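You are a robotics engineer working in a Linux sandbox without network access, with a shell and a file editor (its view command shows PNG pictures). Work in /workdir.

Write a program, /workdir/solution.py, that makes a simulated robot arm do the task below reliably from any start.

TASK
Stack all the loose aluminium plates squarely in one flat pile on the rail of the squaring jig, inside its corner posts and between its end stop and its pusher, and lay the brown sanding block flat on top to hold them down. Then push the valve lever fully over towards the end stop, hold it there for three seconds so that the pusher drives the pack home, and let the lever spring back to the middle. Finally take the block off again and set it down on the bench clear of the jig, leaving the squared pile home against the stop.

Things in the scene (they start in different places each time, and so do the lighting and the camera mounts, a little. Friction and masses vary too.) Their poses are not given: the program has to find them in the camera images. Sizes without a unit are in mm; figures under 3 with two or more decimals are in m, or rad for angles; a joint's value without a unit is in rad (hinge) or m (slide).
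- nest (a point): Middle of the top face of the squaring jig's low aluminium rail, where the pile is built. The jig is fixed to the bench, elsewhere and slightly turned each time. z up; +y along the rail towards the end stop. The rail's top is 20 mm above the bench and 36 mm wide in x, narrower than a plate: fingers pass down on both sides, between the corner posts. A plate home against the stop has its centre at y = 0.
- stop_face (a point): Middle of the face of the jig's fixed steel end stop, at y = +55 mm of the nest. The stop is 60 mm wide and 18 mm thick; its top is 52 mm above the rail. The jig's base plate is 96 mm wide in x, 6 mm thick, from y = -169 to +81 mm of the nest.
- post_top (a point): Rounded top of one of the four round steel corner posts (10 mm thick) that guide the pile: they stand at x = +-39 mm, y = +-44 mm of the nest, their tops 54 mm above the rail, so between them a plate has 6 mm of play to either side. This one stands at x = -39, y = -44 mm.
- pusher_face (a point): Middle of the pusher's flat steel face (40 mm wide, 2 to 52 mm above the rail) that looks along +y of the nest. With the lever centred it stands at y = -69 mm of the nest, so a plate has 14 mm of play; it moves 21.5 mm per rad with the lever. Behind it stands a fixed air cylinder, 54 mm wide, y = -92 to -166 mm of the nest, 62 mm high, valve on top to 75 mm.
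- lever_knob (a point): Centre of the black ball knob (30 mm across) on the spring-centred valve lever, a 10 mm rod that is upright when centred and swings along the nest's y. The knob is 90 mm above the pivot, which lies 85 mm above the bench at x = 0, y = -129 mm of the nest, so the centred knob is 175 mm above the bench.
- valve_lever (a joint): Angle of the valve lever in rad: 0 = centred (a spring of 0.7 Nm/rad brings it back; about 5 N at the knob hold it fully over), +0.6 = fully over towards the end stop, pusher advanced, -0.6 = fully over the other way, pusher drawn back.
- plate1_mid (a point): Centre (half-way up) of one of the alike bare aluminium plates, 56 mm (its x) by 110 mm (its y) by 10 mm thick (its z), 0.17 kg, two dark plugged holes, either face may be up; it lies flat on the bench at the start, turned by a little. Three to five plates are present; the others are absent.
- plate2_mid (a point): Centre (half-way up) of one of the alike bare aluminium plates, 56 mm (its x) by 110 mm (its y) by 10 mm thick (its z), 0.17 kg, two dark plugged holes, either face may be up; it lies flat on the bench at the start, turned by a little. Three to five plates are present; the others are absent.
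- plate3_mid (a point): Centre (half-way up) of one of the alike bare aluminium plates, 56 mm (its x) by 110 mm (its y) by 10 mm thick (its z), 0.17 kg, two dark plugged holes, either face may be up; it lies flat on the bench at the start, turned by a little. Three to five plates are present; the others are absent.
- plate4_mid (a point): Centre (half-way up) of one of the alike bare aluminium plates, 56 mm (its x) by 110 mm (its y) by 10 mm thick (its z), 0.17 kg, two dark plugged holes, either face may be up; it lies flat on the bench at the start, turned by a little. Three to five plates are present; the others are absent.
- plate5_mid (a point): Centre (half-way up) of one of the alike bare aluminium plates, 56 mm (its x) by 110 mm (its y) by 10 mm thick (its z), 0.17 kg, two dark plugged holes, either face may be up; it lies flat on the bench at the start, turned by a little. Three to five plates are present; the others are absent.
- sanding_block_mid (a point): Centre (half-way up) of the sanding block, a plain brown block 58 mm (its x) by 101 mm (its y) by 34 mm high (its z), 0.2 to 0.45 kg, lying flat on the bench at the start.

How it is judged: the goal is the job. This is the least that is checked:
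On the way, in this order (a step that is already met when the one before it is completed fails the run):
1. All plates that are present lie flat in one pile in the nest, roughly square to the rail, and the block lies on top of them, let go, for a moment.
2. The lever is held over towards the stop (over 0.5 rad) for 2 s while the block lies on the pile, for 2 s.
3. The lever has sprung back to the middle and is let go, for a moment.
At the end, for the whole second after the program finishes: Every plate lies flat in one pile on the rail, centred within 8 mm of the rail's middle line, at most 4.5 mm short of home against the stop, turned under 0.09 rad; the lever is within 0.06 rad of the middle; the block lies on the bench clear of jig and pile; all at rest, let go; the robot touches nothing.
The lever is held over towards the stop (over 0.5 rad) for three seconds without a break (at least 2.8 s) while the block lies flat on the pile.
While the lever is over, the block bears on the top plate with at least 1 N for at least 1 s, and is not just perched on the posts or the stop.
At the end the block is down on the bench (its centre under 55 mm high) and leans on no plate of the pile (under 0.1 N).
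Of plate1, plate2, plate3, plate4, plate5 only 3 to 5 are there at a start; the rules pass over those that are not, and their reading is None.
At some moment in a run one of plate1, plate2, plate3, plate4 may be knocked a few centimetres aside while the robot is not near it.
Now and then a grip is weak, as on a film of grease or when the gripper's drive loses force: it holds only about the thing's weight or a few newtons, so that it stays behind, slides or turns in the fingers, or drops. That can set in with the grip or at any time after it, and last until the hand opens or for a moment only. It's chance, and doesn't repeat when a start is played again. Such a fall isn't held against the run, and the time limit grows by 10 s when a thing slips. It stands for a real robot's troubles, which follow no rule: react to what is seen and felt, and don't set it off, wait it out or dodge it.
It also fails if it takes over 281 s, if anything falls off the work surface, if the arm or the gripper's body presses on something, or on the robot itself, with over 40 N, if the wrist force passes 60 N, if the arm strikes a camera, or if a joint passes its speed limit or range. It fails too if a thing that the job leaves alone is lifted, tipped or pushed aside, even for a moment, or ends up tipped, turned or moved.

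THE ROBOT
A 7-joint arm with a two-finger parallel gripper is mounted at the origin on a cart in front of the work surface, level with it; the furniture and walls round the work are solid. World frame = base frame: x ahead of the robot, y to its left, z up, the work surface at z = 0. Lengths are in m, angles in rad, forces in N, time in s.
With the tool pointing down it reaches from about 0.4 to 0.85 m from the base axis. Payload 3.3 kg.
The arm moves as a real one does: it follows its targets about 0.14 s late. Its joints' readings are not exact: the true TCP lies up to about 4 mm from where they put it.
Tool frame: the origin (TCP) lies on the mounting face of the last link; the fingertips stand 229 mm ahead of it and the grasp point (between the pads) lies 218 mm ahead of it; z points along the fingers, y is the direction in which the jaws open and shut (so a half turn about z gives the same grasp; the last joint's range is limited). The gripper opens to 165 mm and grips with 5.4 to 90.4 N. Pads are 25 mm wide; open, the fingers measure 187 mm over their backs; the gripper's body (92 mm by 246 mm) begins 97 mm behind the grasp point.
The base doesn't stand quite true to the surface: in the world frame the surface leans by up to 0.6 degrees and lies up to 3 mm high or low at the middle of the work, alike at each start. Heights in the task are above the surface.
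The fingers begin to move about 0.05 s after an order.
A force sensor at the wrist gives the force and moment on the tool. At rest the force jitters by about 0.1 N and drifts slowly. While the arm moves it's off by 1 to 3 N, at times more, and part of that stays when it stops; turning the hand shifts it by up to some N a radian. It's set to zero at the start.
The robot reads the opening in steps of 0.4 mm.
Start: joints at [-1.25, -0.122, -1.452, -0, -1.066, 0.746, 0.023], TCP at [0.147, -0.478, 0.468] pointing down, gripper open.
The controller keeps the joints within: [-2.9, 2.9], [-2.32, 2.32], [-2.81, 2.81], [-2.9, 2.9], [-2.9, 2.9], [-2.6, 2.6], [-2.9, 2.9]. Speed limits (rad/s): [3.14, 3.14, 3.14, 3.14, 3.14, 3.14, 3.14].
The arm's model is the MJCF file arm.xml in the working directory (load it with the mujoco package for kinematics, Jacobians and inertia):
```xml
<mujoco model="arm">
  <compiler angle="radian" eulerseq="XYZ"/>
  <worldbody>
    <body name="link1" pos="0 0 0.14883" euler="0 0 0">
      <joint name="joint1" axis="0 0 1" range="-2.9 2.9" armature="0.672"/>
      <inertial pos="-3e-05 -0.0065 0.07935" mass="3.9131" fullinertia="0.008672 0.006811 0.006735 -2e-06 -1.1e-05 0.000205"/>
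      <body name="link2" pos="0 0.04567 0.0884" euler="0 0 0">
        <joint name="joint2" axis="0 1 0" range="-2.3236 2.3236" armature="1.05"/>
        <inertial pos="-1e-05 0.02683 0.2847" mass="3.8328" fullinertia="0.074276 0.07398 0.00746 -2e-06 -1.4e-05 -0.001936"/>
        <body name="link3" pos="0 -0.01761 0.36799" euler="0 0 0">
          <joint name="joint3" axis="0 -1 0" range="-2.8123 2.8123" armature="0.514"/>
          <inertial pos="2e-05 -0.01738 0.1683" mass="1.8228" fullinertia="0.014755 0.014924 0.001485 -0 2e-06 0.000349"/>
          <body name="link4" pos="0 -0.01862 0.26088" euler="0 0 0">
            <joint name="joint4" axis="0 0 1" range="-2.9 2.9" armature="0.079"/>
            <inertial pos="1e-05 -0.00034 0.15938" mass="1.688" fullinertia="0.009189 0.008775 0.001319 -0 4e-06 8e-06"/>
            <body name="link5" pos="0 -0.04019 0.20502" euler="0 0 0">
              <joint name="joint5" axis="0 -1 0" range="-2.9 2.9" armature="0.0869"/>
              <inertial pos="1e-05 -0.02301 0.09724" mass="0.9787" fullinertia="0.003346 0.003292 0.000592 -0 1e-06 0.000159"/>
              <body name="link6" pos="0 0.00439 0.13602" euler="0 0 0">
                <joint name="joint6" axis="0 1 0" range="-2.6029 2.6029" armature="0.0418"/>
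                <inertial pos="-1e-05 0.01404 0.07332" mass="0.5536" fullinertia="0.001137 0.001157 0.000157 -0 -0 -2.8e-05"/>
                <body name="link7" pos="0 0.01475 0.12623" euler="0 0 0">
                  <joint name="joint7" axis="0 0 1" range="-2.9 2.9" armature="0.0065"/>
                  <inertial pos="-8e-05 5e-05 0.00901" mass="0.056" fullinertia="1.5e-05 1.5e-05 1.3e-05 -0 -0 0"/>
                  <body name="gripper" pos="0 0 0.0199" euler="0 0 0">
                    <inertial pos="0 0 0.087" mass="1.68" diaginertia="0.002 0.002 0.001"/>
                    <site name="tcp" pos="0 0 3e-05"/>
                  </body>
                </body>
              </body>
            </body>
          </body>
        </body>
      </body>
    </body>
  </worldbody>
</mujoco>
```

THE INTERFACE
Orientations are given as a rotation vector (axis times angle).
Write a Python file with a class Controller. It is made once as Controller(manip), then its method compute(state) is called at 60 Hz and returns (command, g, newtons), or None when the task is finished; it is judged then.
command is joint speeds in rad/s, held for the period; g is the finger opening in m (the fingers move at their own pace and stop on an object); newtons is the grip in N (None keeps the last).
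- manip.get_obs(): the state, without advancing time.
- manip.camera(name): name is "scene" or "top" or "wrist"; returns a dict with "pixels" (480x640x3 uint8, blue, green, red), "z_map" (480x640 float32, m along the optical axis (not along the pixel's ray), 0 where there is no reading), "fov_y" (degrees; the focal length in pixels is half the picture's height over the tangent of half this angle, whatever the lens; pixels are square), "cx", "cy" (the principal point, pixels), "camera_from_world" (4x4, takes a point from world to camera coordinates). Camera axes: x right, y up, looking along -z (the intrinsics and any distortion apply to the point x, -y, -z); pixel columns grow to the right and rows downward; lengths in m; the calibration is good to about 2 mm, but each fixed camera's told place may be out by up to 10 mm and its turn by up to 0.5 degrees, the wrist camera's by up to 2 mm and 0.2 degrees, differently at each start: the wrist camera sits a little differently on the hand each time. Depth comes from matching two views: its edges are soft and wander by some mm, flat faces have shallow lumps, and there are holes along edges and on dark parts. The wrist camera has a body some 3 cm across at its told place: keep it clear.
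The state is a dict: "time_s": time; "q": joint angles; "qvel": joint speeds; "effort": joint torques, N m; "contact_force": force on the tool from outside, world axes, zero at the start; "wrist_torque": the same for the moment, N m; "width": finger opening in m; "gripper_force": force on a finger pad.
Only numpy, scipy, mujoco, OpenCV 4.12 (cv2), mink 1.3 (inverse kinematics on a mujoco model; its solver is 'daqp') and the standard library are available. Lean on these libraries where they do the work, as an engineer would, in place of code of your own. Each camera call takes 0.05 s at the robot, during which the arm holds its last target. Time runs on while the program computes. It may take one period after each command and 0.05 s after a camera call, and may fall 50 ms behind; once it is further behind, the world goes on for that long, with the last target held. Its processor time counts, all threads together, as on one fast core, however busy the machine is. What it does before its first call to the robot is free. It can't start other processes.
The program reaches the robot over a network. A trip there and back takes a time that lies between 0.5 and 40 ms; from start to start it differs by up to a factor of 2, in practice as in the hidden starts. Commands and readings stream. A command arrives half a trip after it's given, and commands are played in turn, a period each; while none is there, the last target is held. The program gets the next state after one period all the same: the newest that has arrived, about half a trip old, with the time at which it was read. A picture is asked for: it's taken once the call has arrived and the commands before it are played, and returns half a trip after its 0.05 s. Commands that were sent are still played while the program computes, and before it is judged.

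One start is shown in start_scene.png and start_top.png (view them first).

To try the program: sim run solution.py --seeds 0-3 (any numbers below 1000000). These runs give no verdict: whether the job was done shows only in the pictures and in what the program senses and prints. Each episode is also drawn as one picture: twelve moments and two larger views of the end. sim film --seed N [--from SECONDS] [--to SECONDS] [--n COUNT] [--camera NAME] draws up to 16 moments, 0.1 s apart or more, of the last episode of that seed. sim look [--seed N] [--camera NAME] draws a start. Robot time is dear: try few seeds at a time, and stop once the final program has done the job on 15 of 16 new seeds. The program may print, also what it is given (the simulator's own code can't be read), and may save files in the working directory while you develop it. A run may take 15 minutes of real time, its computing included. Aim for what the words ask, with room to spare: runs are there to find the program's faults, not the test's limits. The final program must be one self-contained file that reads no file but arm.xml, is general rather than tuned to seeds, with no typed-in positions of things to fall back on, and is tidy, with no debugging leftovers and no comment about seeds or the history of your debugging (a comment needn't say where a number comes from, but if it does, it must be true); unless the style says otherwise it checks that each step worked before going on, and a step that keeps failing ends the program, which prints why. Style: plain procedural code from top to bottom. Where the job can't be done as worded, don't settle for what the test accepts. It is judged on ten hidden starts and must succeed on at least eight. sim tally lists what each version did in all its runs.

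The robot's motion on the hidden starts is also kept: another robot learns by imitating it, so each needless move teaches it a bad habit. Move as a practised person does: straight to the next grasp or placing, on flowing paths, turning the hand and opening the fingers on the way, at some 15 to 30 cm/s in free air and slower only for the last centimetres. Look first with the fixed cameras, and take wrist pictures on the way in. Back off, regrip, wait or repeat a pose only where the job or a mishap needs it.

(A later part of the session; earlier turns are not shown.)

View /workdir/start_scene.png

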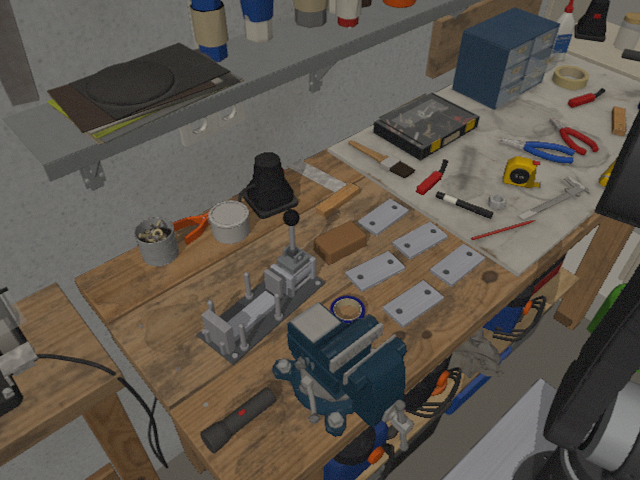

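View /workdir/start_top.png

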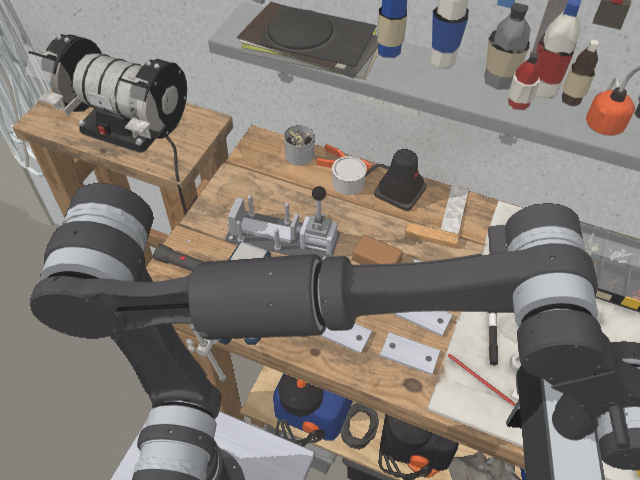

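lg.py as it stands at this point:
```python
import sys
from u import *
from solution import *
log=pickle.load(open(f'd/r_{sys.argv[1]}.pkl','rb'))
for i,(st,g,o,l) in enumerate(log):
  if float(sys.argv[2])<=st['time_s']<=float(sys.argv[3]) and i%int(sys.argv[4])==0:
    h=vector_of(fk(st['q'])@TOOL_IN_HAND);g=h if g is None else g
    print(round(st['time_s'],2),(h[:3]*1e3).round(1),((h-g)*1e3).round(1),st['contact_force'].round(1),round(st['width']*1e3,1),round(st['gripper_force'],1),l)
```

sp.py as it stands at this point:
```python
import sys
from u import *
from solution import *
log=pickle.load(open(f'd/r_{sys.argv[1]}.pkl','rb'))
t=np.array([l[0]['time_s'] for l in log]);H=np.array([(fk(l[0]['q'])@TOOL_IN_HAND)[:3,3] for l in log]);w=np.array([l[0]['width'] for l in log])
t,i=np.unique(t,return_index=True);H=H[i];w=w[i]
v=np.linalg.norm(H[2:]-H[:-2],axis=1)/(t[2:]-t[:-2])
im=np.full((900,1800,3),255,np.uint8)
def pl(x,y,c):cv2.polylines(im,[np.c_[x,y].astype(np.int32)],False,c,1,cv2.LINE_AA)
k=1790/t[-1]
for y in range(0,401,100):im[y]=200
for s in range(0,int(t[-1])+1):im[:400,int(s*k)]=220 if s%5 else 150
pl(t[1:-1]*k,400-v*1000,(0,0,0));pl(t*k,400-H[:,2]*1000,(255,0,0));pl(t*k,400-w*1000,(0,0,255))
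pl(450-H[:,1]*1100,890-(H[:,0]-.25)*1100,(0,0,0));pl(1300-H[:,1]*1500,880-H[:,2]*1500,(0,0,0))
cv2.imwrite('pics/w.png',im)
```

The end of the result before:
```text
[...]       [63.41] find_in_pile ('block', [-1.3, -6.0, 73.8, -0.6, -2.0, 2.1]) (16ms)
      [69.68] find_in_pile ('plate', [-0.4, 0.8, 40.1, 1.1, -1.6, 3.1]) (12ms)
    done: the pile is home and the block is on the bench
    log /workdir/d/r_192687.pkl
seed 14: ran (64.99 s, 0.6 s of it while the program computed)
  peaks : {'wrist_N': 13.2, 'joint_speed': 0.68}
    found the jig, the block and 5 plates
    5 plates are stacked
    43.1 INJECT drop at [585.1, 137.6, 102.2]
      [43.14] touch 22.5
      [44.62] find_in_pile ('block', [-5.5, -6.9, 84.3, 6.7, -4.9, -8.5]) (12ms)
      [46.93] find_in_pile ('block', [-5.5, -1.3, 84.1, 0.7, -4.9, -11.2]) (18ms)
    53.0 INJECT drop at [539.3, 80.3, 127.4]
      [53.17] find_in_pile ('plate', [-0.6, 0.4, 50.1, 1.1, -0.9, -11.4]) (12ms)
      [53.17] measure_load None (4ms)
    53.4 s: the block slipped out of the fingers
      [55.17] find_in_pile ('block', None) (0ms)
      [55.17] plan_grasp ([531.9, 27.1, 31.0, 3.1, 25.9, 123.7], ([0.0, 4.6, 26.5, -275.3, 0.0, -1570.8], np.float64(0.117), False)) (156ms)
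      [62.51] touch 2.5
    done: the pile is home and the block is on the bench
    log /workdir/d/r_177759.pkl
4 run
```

```bash
cd /workdir; python lg.py 187125 11 12.6 4;  python lg.py 187125 18.6 20 6; grep -n "room = " tail.py
```

```bash
cd /workdir; python sp.py 192687; ls -t pics | head -4
```

```text
11.01 [506.  154.1  38.3] [ 1.   0.6 24.7  1.1 -1.5  0.7] [-0.9 -1.3  0.4] 125.9 0.0 False
11.07 [505.7 153.9  33.8] [ 0.8  0.4 22.7  1.  -0.9  0.5] [-0.3 -0.7  0.4] 125.9 0.0 False
11.14 [505.5 153.7  29. ] [ 0.6  0.2 20.5  0.8 -0.4  0.3] [-0.2 -0.7 -0.1] 125.9 0.0 False
11.21 [505.3 153.6  24.2] [ 0.4  0.  18.4  0.7 -0.1  0.2] [-0.6 -1.6 -0.4] 125.9 0.0 False
11.28 [505.2 153.5  19.6] [ 0.3 -0.  16.4  0.6  0.2  0.1] [-1.1 -0.7 -0.8] 125.9 0.0 False
11.34 [505.1 153.4  15.6] [ 0.3 -0.1 15.   0.5  0.3  0.1] [-0.9 -1.5 -0.4] 125.9 0.0 False
11.41 [505.  153.4  12.2] [ 0.2 -0.1 11.5  0.5  0.4  0. ] [-0.9 -1.2  0. ] 125.9 0.0 False
11.47 [505.  153.4   9.2] [ 0.2 -0.1  8.6  0.6  0.2  0. ] [-1.6 -1.2  0.2] 125.9 0.0 False
11.54 [505.1 153.4   6.6] [ 0.3 -0.1  6.   0.6  0.   0. ] [-0.9 -1.8  0. ] 125.9 0.0 False
11.61 [505.  153.4   4.3] [ 0.2 -0.1  3.7  0.6  0.  -0. ] [-0.4 -0.8  0. ] 125.9 0.0 False
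11.68 [505.  153.4   2.6] [ 0.1 -0.2  2.   0.6  0.1 -0. ] [-0.9 -1.6  0. ] 125.9 0.0 False
11.74 [504.9 153.4   1.6] [ 0.1 -0.2  1.   0.6  0.2 -0. ] [-1.  -1.6 -0.6] 125.9 0.0 False
11.81 [505.  153.4   1.2] [ 0.2 -0.1  0.6  0.6  0.  -0. ] [-1.4 -1.7 -0.3] 121.7 0.0 False
11.88 [505.1 153.4   1. ] [ 0.3 -0.2  0.4  0.6 -0.2 -0.1] [-1.6 -0.4  1. ] 109.6 30.1 False
11.94 [505.1 153.4   1. ] [ 0.3 -0.2  0.4  0.5 -0.2  0.4] [-1.2 -1.6  0.1] 109.6 30.0 False
12.01 [505.1 153.4   1. ] [ 0.2 -0.2 -4.2  0.5 -0.2  0.4] [-1.2 -1.5  0.1] 109.6 30.0 True
12.07 [505.1 153.4   1. ] [ 0.1 -0.2 -8.8  0.5 -0.2  0.4] [-1.2 -1.4 -0.1] 110.0 16.9 True
12.14 [505.1 153.4   1. ] [  0.   -0.2 -13.4   0.5  -0.2   0.4] [-1.4 -1.6  0. ] 110.0 9.0 True
12.21 [505.1 153.4   1. ] [ -0.   -0.2 -18.    0.6  -0.2   0.4] [-1.1 -1.7 -0.1] 110.0 8.7 True
12.28 [505.1 153.4   1.1] [ -0.1  -0.2 -22.6   0.6  -0.4   0.4] [-0.9 -1.7 -1.3] 110.0 8.7 True
12.34 [504.8 153.3   2.6] [ -0.4  -0.2 -25.7   0.6  -0.1   0. ] [-1.2 -0.9 -1.3] 110.0 8.7 True
12.41 [504.3 153.2   6.6] [ -1.   -0.4 -26.4   0.1   1.6   0.1] [-0.7 -1.2 -0.7] 109.2 8.3 True
12.47 [504.4 153.2  11.8] [ -0.8  -0.4 -11.   -0.1   1.9   0.4] [-0.3 -0.7 -0.1] 91.9 0.0 False
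12.54 [504.8 153.3  17.1] [-0.4 -0.2 -8.4  0.1  1.2  0.4] [-0.8 -1.9 -0.3] 86.6 0.0 False
18.6 [504.7 153.7   8.4] [ 0.3 -0.2  7.9  0.4  0.1  0.1] [-0.3 -1.2 -0.2] 125.9 0.0 False
18.7 [504.7 153.7   4.8] [ 0.3 -0.2  4.3  0.4 -0.   0.1] [-0.6 -1.  -0.3] 125.9 0.0 False
18.8 [504.6 153.7   2.2] [ 0.2 -0.2  1.7  0.4  0.1  0.1] [-0.9 -1.4 -0.3] 125.9 0.0 False
18.9 [504.6 153.7   1.1] [ 0.2 -0.2  0.6  0.4 -0.   0.1] [-0.9 -1.4 -0.1] 124.0 0.0 False
19.0 [504.7 153.7   1. ] [ 0.3 -0.2  0.4  0.5 -0.2  0. ] [-0.6 -1.6  0.4] 109.6 30.0 False
19.1 [504.7 153.7   1. ] [ 0.2 -0.2 -3.   0.5 -0.2  0.2] [-1.  -1.7  0.6] 109.6 30.0 True
19.2 [504.7 153.7   1. ] [ 0.1 -0.2 -9.9  0.5 -0.2  0.2] [-1.  -1.7  0.6] 109.6 30.0 True
19.3 [504.7 153.7   1. ] [  0.   -0.2 -16.9   0.5  -0.2   0.2] [-1.  -1.7  0.6] 109.6 30.0 True
19.4 [504.6 153.7   1.1] [ -0.2  -0.2 -23.7   0.6  -0.4   1.3] [-1.  -1.5 -2.3] 109.6 30.0 True
19.5 [503.4 153.4   5.1] [ -1.5  -0.5 -26.6  -0.3   2.6   1.5] [-1.2 -1.4 -3.1] 109.6 30.0 True
19.6 [502.5 153.1  12.6] [ -2.4  -0.8 -26.   -1.2   5.5   1.1] [-1.3 -1.1 -2.2] 109.6 30.0 True
19.7 [504.1 153.7  20.6] [ -0.9  -0.3 -24.9  -0.    1.9   0.8] [-1.  -0.6 -2. ] 109.6 30.0 True
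19.8 [505.6 154.1  28.3] [  0.5   0.2 -31.    1.1  -1.6   0.6] [-0.2 -0.7 -1.6] 109.6 30.0 True
19.9 [506.  154.3  35.9] [  1.    0.3 -37.2   1.5  -2.5   0.5] [-0.3 -1.2 -0.5] 111.9 0.0 True
20.0 [505.8 154.2  44.4] [  0.7   0.3 -49.5   1.2  -1.7   0.5] [-0.8 -1.8 -0.1] 113.8 0.0 True
176:        room = [(np.zeros(3), kind.size * [0.5, 0.5, 1] + [0.024, 0.008, 0.01])]
```

```text
w.png
film_41_14.png
film_41_13.png
film_41_12.png
```

View /workdir/pics/film_41_13.png

```bash
cd /workdir; sed -n '/^def find_in_pile/,$p' tail.py | sed -n '/moving the arm/,$p'
```

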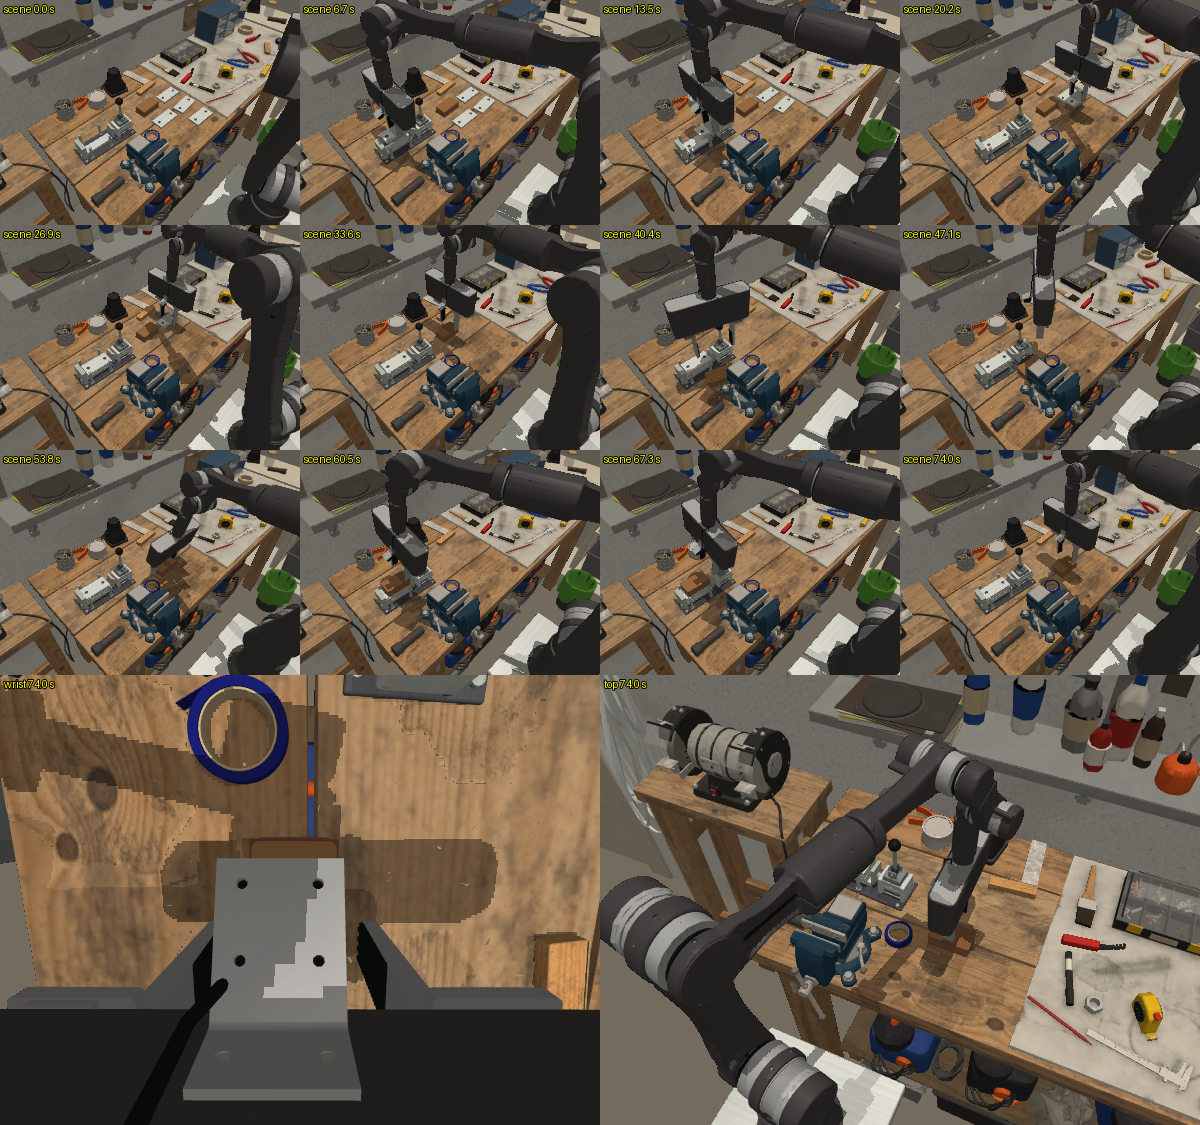

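```text
# ---------------------------------------------------------------- moving the arm

def make_robot(manip):
    model = mujoco.MjModel.from_xml_path("arm.xml")
    return SimpleNamespace(
        manip=manip, state=None, target=mink.Configuration(model), actual=mink.Configuration(model),
        reach=mink.FrameTask("tcp", "site", position_cost=1.0, orientation_cost=0.5),
        posture=mink.PostureTask(model, cost=0.01),
        limits=[mink.ConfigurationLimit(model),
                mink.VelocityLimit(model, {model.joint(i).name: 2.2 for i in range(model.njnt)})],
        goal=None, trail=deque(maxlen=len(SMOOTHING)), opening=None, usual_force=np.zeros(3), force_limit=BUMP,
        load=None, camera_fix=np.eye(4), hand_in_camera=None)


def hand_pose(rob):
    rob.actual.update(rob.state["q"])
    return rob.actual.get_transform_frame_to_world("tcp", "site").as_matrix() @ TOOL_IN_HAND


def halt(rob):
    """Drop the rest of the path and stay where the hand is."""
    rob.goal = vector_of(hand_pose(rob))
    rob.trail.extend([rob.goal] * len(SMOOTHING))


def tick(rob):
    """One control period along the smoothed path, watching the wrist force and the load."""
    rob.trail.append(rob.goal)
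    rob.reach.set_target(mink.SE3.from_matrix(pose_of(*SMOOTHING @ np.array(rob.trail)) @ TOOL_IN_HAND))
    speeds = mink.solve_ik(rob.target, [rob.reach, rob.posture], PERIOD, "daqp", damping=1e-6, limits=rob.limits)
    rob.target.integrate_inplace(speeds, PERIOD)
    yield speeds, rob.opening, GRIP
    change = rob.state["contact_force"] - rob.usual_force
    rob.usual_force = rob.usual_force + 0.07 * change
    if np.linalg.norm(change) > rob.force_limit:
        halt(rob)
        rob.usual_force = rob.state["contact_force"]
        raise Bump("the hand ran into something")
    if rob.load and rob.state["width"] < rob.load.grasp.span - 0.008:
        name, rob.load = rob.load.kind.name, None
        raise Slip(f"the {name} slipped out of the fingers")


def wait(rob, seconds):
    for _ in range(round(seconds / PERIOD)):
        yield from tick(rob)


def move(rob, goal, speed):
    """Lead the path to a pose or pose vector. The hand trails behind, so one move flows into the next."""
    goal = vector_of(goal) if goal.ndim == 2 else goal
    change = goal - rob.goal
    seconds = max(np.linalg.norm(change[:3]) / speed, np.linalg.norm(change[3:]) / TURN_RATE)
    for rob.goal in np.linspace(rob.goal, goal, max(round(seconds / PERIOD), 1) + 1)[1:]:
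        yield from tick(rob)


def arrive(rob, within=0.0015, axes=3):
    """Let the hand catch up with the end of the path (in x and y only if axes is 2)."""
    for _ in range(round(0.8 / PERIOD)):
        if np.linalg.norm((hand_pose(rob)[:3, 3] - rob.goal[:3])[:axes]) < within:
            return
        yield from tick(rob)


def feel_way(rob, legs):
    """Follow (goal, speed, force limit) legs until something is touched; returns whether it was."""
    try:
        for goal, speed, rob.force_limit in legs:
            yield from move(rob, goal, speed)
        yield from arrive(rob)
    except Bump:
        return True
    finally:
        rob.force_limit = BUMP
    return False


def set_jaws(rob, opening):
    """Open or close the jaws and wait until they are there or have stopped on something."""
    rob.opening, widths = opening, deque(maxlen=6)
    for count in range(round(1.5 / PERIOD)):
        yield from tick(rob)
        widths.append(rob.state["width"])
        stopped = count > 10 and np.ptp(widths) < 0.0005
        if abs(widths[-1] - opening) < 0.003 or stopped:
            return


def at_height(pose, z):
    vector = vector_of(pose) if pose.ndim == 2 else pose.copy()
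    vector[2] = z
    return vector


def by_jig(job, x, y, height, pitch=0.0):
    """A hand pose square to the jig, at a height above the bench."""
    return job.nest @ pose_of(x, y, height - RAIL_HEIGHT, pitch=pitch)


def beside_lever(job):
    """The two ends of the lane past the lever: on the side of the plates, and on the side of the nest."""
    return by_jig(job, -BYPASS, KNOB[1] - 0.055, CARRY), by_jig(job, -BYPASS, KNOB[1] + 0.04, CARRY)


def rise_high(rob, job):
    """Climb out from wherever the hand is to above the lever."""
    if rob.goal[2] < HIGH - 0.01:
        high, low, near = way_down(job, pose_of(*rob.goal))
        for stop, speed in ((near, STEADY), (low, FAST), (high, FAST)) if rob.goal[2] < 0.08 else (
                (at_height(high, rob.goal[2]), FAST), (high, FAST)):
            yield from move(rob, stop, speed)


def wrist_view(rob):
    view = make_view(rob.manip.camera("wrist"), np.eye(4))
    view.hand = view.pose @ rob.hand_in_camera
    view.pose = view.pose @ rob.camera_fix
    return view


def fixed_view(rob, job, name):
    return make_view(rob.manip.camera(name), job.corrections[name])


# ---------------------------------------------------------------- the first look

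def centre_wrist_camera(rob):
    """Note where the wrist camera sits on the hand, and correct it sideways by the open jaws it sees."""
    view = make_view(rob.manip.camera("wrist"), np.eye(4))
    hand = hand_pose(rob)
    rob.hand_in_camera = np.linalg.inv(view.pose) @ hand
    x, y, z = to_local(hand, cloud(view, 2)[0]).T
    pads = x[(np.abs(z - 0.035) < 0.02) & (np.abs(y) < 0.008) & (np.abs(np.abs(x) - rob.state["width"] / 2) < 0.006)]
    if min(np.sum(pads > 0), np.sum(pads < 0)) > 20:
        off_centre = (np.median(pads[pads > 0]) + np.median(pads[pads < 0])) / 2
        rob.camera_fix = pose_of(*rob.hand_in_camera[:3, 0] * -off_centre)


def first_look(rob):
    """Find the jig, the plates, the block and everything that is in the way, with the fixed cameras."""
    job = SimpleNamespace(corrections={}, piled=0, bench=np.eye(4), nest_measured=False, aligned=False,
                          at_nest=False, searching=False, last_seen=None, picked_easily=False, leads=[])
    pictures = {name: rob.manip.camera(name) for name in ("top", "scene")}
    for name, picture in pictures.items():
        job.corrections[name] = levelling(make_view(picture, np.eye(4)))
    view = make_view(pictures["scene"], job.corrections["scene"])
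    for _ in range(TRIES):
        job.nest, job.block = find_jig(view), find_block(view)
        job.loose = [pose for pose in find_plates(view) if pose[2, 3] < 0.02]
        if job.nest is not None and job.block is not None and len(job.loose) >= 3:
            break
        view = fixed_view(rob, job, "scene")
    else:
        raise Failure("the scene camera does not show the jig, the block and at least three plates")
    job.total = len(job.loose)
    job.centred_knob = find_knob(make_view(pictures["top"], job.corrections["top"]), job.nest)
    job.spots = [pose_of(*pose[:2, 3], yaw=vector_of(pose)[5]) for pose in job.loose + [job.block]]

    points = solid_points(view, 2, 0.03)
    points = points[(points[:, 0] > 0.25) & (np.abs(points[:, 1]) < 0.45) & (np.abs(points[:, 2] - 0.229) < 0.221)]
    for kind, spot in zip([PLATE] * job.total + [BLOCK], job.spots):
        points = points[box_distance(to_local(spot, points)[:, :2], 0, kind.size[:2] / 2) > kind.size[2] + 0.003]
    job.clutter = points
    overhead = points[(points[:, 2] > 0.3) & (points[:, 0] > job.nest[0, 3]), 0]
    job.shelf = np.percentile(overhead, 2) if len(overhead) else np.inf
    print(f"found the jig, the block and {job.total} plates")
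    return job


def align_cameras(job, view):
    """Shift all that the scene camera reported so that it agrees with a wrist picture of the plates."""
    job.bench = find_bench(view)
    shifts = []
    for pose in sorted(job.loose, key=lambda pose: distance(pose, view.pose))[:3]:
        seen = fit_face(view, PLATE, seated(pose, job.bench, PLATE.size[2]), reach=0.028, turn=0.06)
        if seen is not None:
            shifts.append(seen[:2, 3] - pose[:2, 3])
    if not shifts:
        raise Mishap("the wrist camera does not find the plates where the scene camera saw them")
    shift = np.median(shifts, axis=0)
    for pose in [job.nest, job.block, job.corrections["scene"], *job.loose, *job.spots]:
        pose[:2, 3] += shift
    job.clutter[:, :2] += shift
    job.shelf += shift[0]
    job.aligned = True


def is_part_of_jig(job, kind, pose):
    """Whether a supposed plate or block is really a piece of the jig or a plate already in the pile."""
    inside = to_local(job.nest, outline_points(kind, pose @ pose_of(z=-kind.size[2] / 2)))
    pile = box_distance(inside, [0, PLACE_Y, 0], [0.034, 0.062, pile_height(job)])
    return np.mean(np.minimum(jig_distance(inside), pile) < 0) > 0.25


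def loose_plates(rob, job, camera):
    """The plates that a fixed camera sees outside the nest."""
    return [pose for pose in find_plates(fixed_view(rob, job, camera))
            if distance(pose, job.nest) > 0.03 and not is_part_of_jig(job, PLATE, pose)]


# ---------------------------------------------------------------- picking up

def close_on(rob, kind, grasp):
    """Go down the last stretch to a grasp and grip."""
    if (yield from feel_way(rob, [(grasp.hand @ pose_of(z=kind.bite + 0.006), STEADY / 2, 8.0),
                                  (grasp.hand, SLOW * (1 if kind is PLATE else 2), 6.0)])):
        if to_local(grasp.hand, hand_pose(rob)[:3, 3])[2] > kind.bite - 0.003:
            raise Mishap(f"a finger came down on something beside the {kind.name}")
        yield from move(rob, pose_of(*rob.goal) @ pose_of(z=0.001), SLOW)
    yield from set_jaws(rob, grasp.span - 0.025)
    if abs(rob.state["width"] - grasp.span) > 0.005:
        raise Mishap(f"the jaws did not close on the {kind.name}")
    rob.load = SimpleNamespace(kind=kind, grasp=grasp)


def leave_nest(rob, job):
    """Lift out of the nest and take the lane past the lever, from where the wrist camera sees the pile."""
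    yield from move(rob, at_height(rob.goal, by_jig(job, 0, 0, ENTRY)[2, 3]), STEADY)
    for stop in beside_lever(job)[::-1]:
        yield from move(rob, stop, FAST * 0.85)
    job.at_nest = False


def pick_from_bench(rob, job, kind, pose):
    """Pick up a thing that lies in the open, checking its place with the wrist camera on the way down."""
    def above(height, short_by):
        return seated(pose, job.bench, height) @ pose_of(y=-short_by)

    rob.opening = kind.size[0] + PLAY
    job.last_seen, job.picked_easily = pose, True
    if not job.aligned:
        yield from move(rob, above(CARRY, 0.09), FAST)
        yield from move(rob, above(HOVER + 0.025, 0.015), FAST)
        align_cameras(job, wrist_view(rob))
    yield from move(rob, above(max(HOVER, kind.size[2] + 0.05), kind.ahead + 0.010), FAST)
    yield from move(rob, above(kind.size[2] + 0.022, kind.ahead + 0.008), STEADY)
    yield from arrive(rob, within=0.005, axes=2)
    view = wrist_view(rob)
    job.bench = find_bench(view)
    seen = fit_face(view, kind, seated(pose, job.bench, kind.size[2]), reach=0.012)
    if seen is None or distance(seen, pose) > 0.012:
        moved = fit_face(view, kind, seated(pose, job.bench, kind.size[2]), reach=0.08, turn=0.48)
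        job.last_seen = pose if moved is None else moved
        raise Mishap(f"the {kind.name} is not where it was")
    grasp = square_grasp(kind, seated(seen, job.bench, kind.size[2]))
    yield from move(rob, at_height(grasp.hand, rob.goal[2] - 0.006), STEADY / 2)
    yield from close_on(rob, kind, grasp)
    job.loose = [other for other in job.loose if other is not pose]
    yield from move(rob, grasp.hand @ pose_of(z=HOVER - 0.005), STEADY)


def look_down_at(rob, job, spot):
    """Wrist picture of a spot, from above the lever's height."""
    yield from rise_high(rob, job)
    yield from move(rob, np.array([min(spot[0, 3], job.shelf - 0.15), spot[1, 3] - 0.11, HIGH, 0, 0, 0]), FAST)
    yield from arrive(rob, within=0.004)
    job.at_nest = False
    view = wrist_view(rob)
    job.bench = find_bench(view)
    return view


def sightings(rob, job, kind):
    """Where the fixed cameras see things of a kind, nearest first to where one was lost."""
    if kind is BLOCK:
        poses = [find_block(fixed_view(rob, job, camera)) for camera in ("scene", "top")]
        return [pose for pose in poses if pose is not None]
    poses = loose_plates(rob, job, "scene") + loose_plates(rob, job, "top")
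    return sorted(poses, key=lambda pose: distance(pose, job.last_seen))


def count_pile(job, view):
    """Take in a plate that has fallen square onto the pile; returns whether there is one."""
    if find_in_pile(job, view, PLATE, pile_height(job) + PLATE.size[2]) is None:
        return False
    job.piled += 1
    return True


def search(rob, job, kind):
    """Look closely for a lost or awkward thing; returns a grasp for it, or None if it lies in the pile."""
    seen = sightings(rob, job, kind)
    nearby = [pose for pose in seen if distance(pose, job.last_seen) < 0.12]
    around = [pose_of(job.last_seen[0, 3] + dx, job.last_seen[1, 3] + dy)
              for dx, dy in ((0, 0), (0, 0.08), (0, -0.08), (-0.1, 0), (0.1, 0))]
    reason = "is nowhere to be seen"
    for spot in nearby[:1] + around[:1] + seen + job.leads[::-1] + around[1:] + [job.nest]:
        view = yield from look_down_at(rob, job, spot)
        if kind is PLATE and count_pile(job, view):
            return None
        if kind is BLOCK and find_in_pile(job, view, BLOCK, pile_height(job) + BLOCK.size[2]) is not None:
            return None
        found = find_plates(view) if kind is PLATE else [pose for pose in [find_block(view)] if pose is not None]
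        lying = fit_face(view, kind, seated(pose_of(*spot[:2, 3]), job.bench, kind.size[2]), reach=0.08, turn=np.pi / 2)
        for pose in seen + ([] if lying is None else [lying]):
            found += [pose] * all(distance(pose, other) > 0.04 for other in found)
        points = solid_points(view, 2, 0.012)
        points = points[np.abs(to_local(job.bench, points)[:, 2] - 0.102) < 0.098]
        points = np.vstack([points, lever_points(job.nest), job.clutter[job.clutter[:, 2] > 0.1]])
        for guess in sorted(found, key=lambda pose: distance(pose, spot)):
            if distance(guess, spot) > 0.14 or is_part_of_jig(job, kind, guess):
                continue
            pose = guess if tilt(guess) > 1.2 else fit_face(view, kind, guess, reach=0.025)
            if pose is not None:
                grasp = plan_grasp(job, kind, pose, points)
                if grasp:
                    job.loose = [other for other in job.loose if distance(other, pose) > 0.04]
                    job.last_seen = pose
                    return grasp
                reason = "lies where the fingers cannot get at it"
    raise Failure(f"the {kind.name} {reason}")


def pick_from_anywhere(rob, job, kind, grasp):
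    rob.opening, job.picked_easily = grasp.opening, False
    high, low, near = way_down(job, grasp.hand)
    for stop, speed in ((high, FAST), (low, FAST), (near, STEADY)):
        yield from move(rob, stop, speed)
    yield from arrive(rob, within=0.02)
    yield from close_on(rob, kind, grasp)
    yield from move(rob, near, STEADY / 2)
    if to_local(job.nest, near[:3])[1] > KNOB[1] - 0.12 or abs(near[5]) > 0.6:
        yield from move(rob, low, STEADY)
        yield from move(rob, high, FAST)


def fetch(rob, job, kind, pose):
    """Get a thing squarely into the hand; pose is None if it must be searched for.

    Returns False if there was nothing to fetch because it has turned up in the pile.
    """
    for _ in range(TRIES):
        if pose is not None:
            yield from pick_from_bench(rob, job, kind, pose)
            return True
        grasp = yield from search(rob, job, kind)
        if grasp is None:
            return False
        yield from pick_from_anywhere(rob, job, kind, grasp)
        if grasp.square:
            return True
        print(f"setting the {kind.name} down to get a better grip")
        yield from set_on_bench(rob, job, doubt=0.012)
        if tilt(job.last_seen) < 0.05:
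            pose = facing_forward(job.last_seen)
    raise Failure(f"no square grip on the {kind.name} can be had")


# ---------------------------------------------------------------- putting down

def lower_and_touch(rob, hand, doubt):
    """Lower the load until it touches, at most `doubt` early; returns how high above `hand` that was."""
    yield from feel_way(rob, [(hand @ pose_of(z=doubt + 0.014), STEADY * 0.8, 8.0),
                              (hand @ pose_of(z=0.003 + min(doubt, 0.003)), SLOW, 5.0),
                              (hand @ pose_of(z=-0.004), CREEP, TOUCH)])
    return to_local(hand, hand_pose(rob)[:3, 3])[2]


def let_go(rob):
    opening, rob.load = rob.load.grasp.opening, None
    yield from set_jaws(rob, opening)


def set_on_bench(rob, job, doubt):
    """Put the load down on a free part of the bench and lift the hand off it."""
    kind, grasp = rob.load.kind, rob.load.grasp
    hand = free_place(rob, job, kind, grasp)
    if rob.goal[2] > CARRY + 0.02:
        for stop in way_down(job, hand)[:2]:
            yield from move(rob, stop, FAST)
    yield from move(rob, hand @ pose_of(z=max(0.05, doubt + 0.02)), FAST)
    yield from lower_and_touch(rob, hand, doubt)
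    job.last_seen = hand @ grasp.held
    yield from let_go(rob)
    yield from move(rob, hand @ pose_of(z=HOVER), STEADY)


def put_in_nest(rob, job):
    """Carry the load past the lever and lay it on the pile."""
    kind, held = rob.load.kind, rob.load.grasp.held
    far, near = beside_lever(job)
    if rob.goal[2] > CARRY + 0.02:
        yield from move(rob, at_height(near, HIGH), FAST)
    else:
        yield from move(rob, far, FAST)
        yield from move(rob, near, FAST)
    yield from move(rob, 0.2 * vector_of(near) + 0.8 * vector_of(by_jig(job, 0, PLACE_Y, ENTRY)), FAST * 0.7)
    job.at_nest, job.picked_easily = True, False

    view = wrist_view(rob)
    job.bench = find_bench(view)
    if not job.nest_measured:
        nest, share = fit_jig(cloud(view, 3)[0], seated(job.nest, job.bench, RAIL_HEIGHT), (0.003, 0.001))
        if share < 0.8:
            raise Mishap("the wrist camera does not make out the jig")
        job.nest, job.nest_measured = nest, True
    if not is_pile_bare(job, view) and not count_pile(job, view):
        job.leads.append(job.nest)
        raise Mishap("something lies askew in the nest")
    sag, slide = measure_load(rob, view, kind, held) or (np.inf, 0.0)
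    if abs(sag) > kind.size[2] / 4 + 0.008 or abs(slide) > 0.015:
        raise Mishap(f"the {kind.name} has shifted in the fingers")
    doubt = max(abs(sag) - 0.002, 0.0)

    hand = job.nest @ pose_of(y=PLACE_Y - slide, z=pile_height(job) + kind.size[2]) @ np.linalg.inv(held)
    entry = hand @ pose_of(z=ENTRY + doubt - RAIL_HEIGHT - to_local(job.nest, hand[:3, 3])[2])
    yield from move(rob, entry, STEADY)
    early = yield from lower_and_touch(rob, hand, doubt)
    if early > kind.bite + 0.002:
        raise Mishap(f"the {kind.name} caught on the jig")
    job.last_seen = job.nest
    yield from let_go(rob)


# ---------------------------------------------------------------- the steps of the job

def stack_plate(rob, job):
    """Bring one more plate onto the pile."""
    here = hand_pose(rob)
    easy = (pose for pose in sorted(job.loose, key=lambda pose: distance(pose, here)) if is_easy(job, PLATE, pose))
    pose = None if job.searching else next(easy, None)
    if pose is None and not job.searching:
        job.last_seen = (job.loose + job.leads[::-1] + job.spots)[0]
    if not (yield from fetch(rob, job, PLATE, pose)):
        return
    yield from put_in_nest(rob, job)
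    job.loose = loose_plates(rob, job, "scene")
    job.total = max(job.total, job.piled + 1 + sum(pose[2, 3] < 0.014 and tilt(pose) < 0.1 for pose in job.loose))
    if job.piled + 1 + len(job.loose) < job.total:
        job.leads += [pose for pose in loose_plates(rob, job, "top")
                      if all(distance(pose, other) > 0.04 for other in job.loose)]
    yield from leave_nest(rob, job)
    if not count_pile(job, wrist_view(rob)):
        raise Mishap("the plate does not lie square on the pile")


def block_on_pile(job, view):
    pose = find_in_pile(job, view, BLOCK, pile_height(job) + BLOCK.size[2])
    if pose is None:
        raise Mishap("the block does not lie flat on the pile")
    return frame_at(pose[:3, 3], job.nest[:3, 2], pose[:3, 1])


def at_knob(job, angle, gap=0.0):
    """Hand pose with the edge of the shut fingers `gap` behind the knob at a lever angle."""
    y = KNOB[1] + LEVER_LENGTH * np.sin(angle) - KNOB_RADIUS - 0.0125 - gap
    z = KNOB[2] - LEVER_LENGTH * (1 - np.cos(angle))
    return job.nest @ pose_of(0, y, z, pitch=-LEAN) @ pose_of(z=-0.010)


def work_lever(rob, job):
    """Push the lever over to its stop, hold it there and let it spring back between the opening fingers."""
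    behind = at_knob(job, 0.0, gap=0.010)
    rob.opening = BLOCK.size[0] + PLAY
    if job.at_nest:
        yield from move(rob, by_jig(job, 0, PLACE_Y, ENTRY, -LEAN / 2), STEADY)
        yield from move(rob, at_knob(job, 0.0, gap=-0.07), FAST)
    else:
        yield from rise_high(rob, job)
        yield from move(rob, at_height(behind, HIGH), FAST)
    yield from move(rob, behind, FAST * 0.7)
    job.at_nest = False
    yield from arrive(rob, within=0.012)
    rob.opening = 0.0
    yield from wait(rob, 0.1)
    job.block = block_on_pile(job, wrist_view(rob))

    for angle in np.linspace(0, LEVER_OVER - 0.07, 6):
        yield from move(rob, at_knob(job, angle), 0.07)
    stopped = yield from feel_way(rob, [(at_knob(job, LEVER_OVER - 0.04), CREEP, 8.0),
                                        (at_knob(job, LEVER_OVER + 0.1), CREEP, TOUCH)])
    travel = to_local(at_knob(job, LEVER_OVER), hand_pose(rob)[:3, 3])[1]
    if not stopped or travel < -0.004:
        raise Mishap("the lever did not come up against its stop")
    start = rob.state["time_s"]
    job.block = block_on_pile(job, wrist_view(rob))
    while rob.state["time_s"] < start + 3.0:
        yield from tick(rob)
    pushing = rob.state["contact_force"]
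    rob.force_limit = 2 * BUMP
    yield from set_jaws(rob, BLOCK.size[0] + PLAY)
    rob.force_limit = BUMP
    if (rob.state["contact_force"] - pushing) @ job.nest[:3, 1] < 2.5:
        raise Mishap("the lever's spring was not felt to let go")


def square_pile(rob, job):
    """Lay the block on the pile and drive the pack home."""
    if not job.searching:
        job.last_seen = job.block
    easy = not job.searching and is_easy(job, BLOCK, job.block)
    if (yield from fetch(rob, job, BLOCK, job.block if easy else None)):
        yield from put_in_nest(rob, job)
    yield from work_lever(rob, job)


def check_lever_centred(rob, job):
    """Compare the knob's place in the top camera with that at the start, giving it time to stop swinging."""
    for _ in range(TRIES):
        knob = find_knob(fixed_view(rob, job, "top"), job.nest)
        if job.centred_knob is None or knob is not None and abs((knob - job.centred_knob) @ job.nest[:3, 1]) < 0.006:
            return
        yield from wait(rob, 0.3)
    raise Failure("the lever has not sprung back to the middle")


def remove_block(rob, job):
    """Take the block off the pile and put it on the bench."""
    if job.searching:
        view = yield from look_down_at(rob, job, (sightings(rob, job, BLOCK) + [job.last_seen])[0])
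        pose = find_block(view)
        if pose is not None and pose[2, 3] < 0.05 and is_clear_of_jig(job, BLOCK, pose, 0.05):
            job.block = pose
            return
        grasp = yield from search(rob, job, BLOCK)
        if grasp is None:
            view = yield from look_down_at(rob, job, job.nest)
            grasp = square_grasp(BLOCK, block_on_pile(job, view))
        yield from pick_from_anywhere(rob, job, BLOCK, grasp)
        yield from set_on_bench(rob, job, doubt=0.025)
    else:
        grasp = square_grasp(BLOCK, job.block)
        job.last_seen = job.block
        yield from move(rob, grasp.hand @ pose_of(y=-0.01, z=0.04, pitch=-LEAN / 3), FAST * 0.7)
        job.at_nest = True
        yield from close_on(rob, BLOCK, grasp)
        yield from check_lever_centred(rob, job)
        yield from leave_nest(rob, job)
        view = wrist_view(rob)
        job.home = is_home(job, view)
        sag, _ = measure_load(rob, view, BLOCK, grasp.held) or (0.03, 0.0)
        yield from set_on_bench(rob, job, doubt=max(abs(sag) - 0.002, 0.0))
    job.block = job.last_seen


def is_home(job, view):
    """Whether the top plate lies square against the stop; None if it does not show."""
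    pose = find_in_pile(job, view, PLATE, pile_height(job))
    if pose is None:
        return None
    x, y, _, _, _, yaw = vector_of(np.linalg.inv(job.nest) @ pose)
    return abs(x) < 0.007 and y > -0.003 and abs(yaw) < 0.08


def recover(rob, job, mishap):
    """Get the hand empty and free after a mishap, and decide whether things must be searched for."""
    job.searching = True
    rob.force_limit = 2 * BUMP
    if rob.load:
        yield from wait(rob, 0.1)
        if job.at_nest:
            yield from leave_nest(rob, job)
        rob.force_limit = BUMP
        yield from set_on_bench(rob, job, doubt=0.05)
        return
    rob.goal = SMOOTHING @ np.array(rob.trail)
    rob.opening = max(rob.opening, BLOCK.size[0] + PLAY)
    if isinstance(mishap, Slip):
        here = hand_pose(rob)
        if job.picked_easily and distance(here, job.last_seen) < 0.015 and here[2, 3] < HOVER:
            job.searching = False       # it stayed behind, and lies where it lay
            job.loose += [] if job.last_seen is job.block else [job.last_seen]
        else:
            job.last_seen = here
            job.leads.append(here)
    yield from move(rob, pose_of(*rob.goal) @ pose_of(z=0.012), SLOW)
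    yield from wait(rob, 0.3 * job.searching)
    rob.force_limit = BUMP


def insist(rob, job, step):
    """Run a step, clearing up and trying again after each mishap."""
    job.searching, mishap = False, None
    for _ in range(TRIES):
        try:
            if mishap:
                yield from recover(rob, job, mishap)
            return (yield from step(rob, job))
        except Mishap as trouble:
            mishap = trouble
            print(f"{rob.state['time_s']:.1f} s: {mishap}")
    raise Failure(f"{step.__name__} keeps failing: {mishap}")


def do_job(rob):
    rob.opening = rob.state["width"]
    centre_wrist_camera(rob)
    job = first_look(rob)
    rob.target.update(START_JOINTS)
    rob.posture.set_target(START_JOINTS)
    rob.goal = vector_of(rob.target.get_transform_frame_to_world("tcp", "site").as_matrix() @ TOOL_IN_HAND)
    rob.trail.extend([rob.goal] * len(SMOOTHING))

    while job.piled < job.total:
        yield from insist(rob, job, stack_plate)
    job.loose, job.leads = [], []
    print(f"{job.piled} plates are stacked")
    for _ in range(3):
        job.home = None
        yield from insist(rob, job, square_pile)
        yield from insist(rob, job, remove_block)
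        if job.home is None:
            job.home = is_home(job, (yield from look_down_at(rob, job, job.nest)))
        if job.home:
            yield from arrive(rob)
            print("done: the pile is home and the block is on the bench")
            return
    raise Failure("the pile does not stay home against the stop")


class Controller:
    def __init__(self, manip):
        self.robot = make_robot(manip)
        self.commands = do_job(self.robot)

    def compute(self, state):
        self.robot.state = state
        try:
            return next(self.commands, None)
        except Failure as failure:
            print(f"giving up: {failure}")
            return None
```

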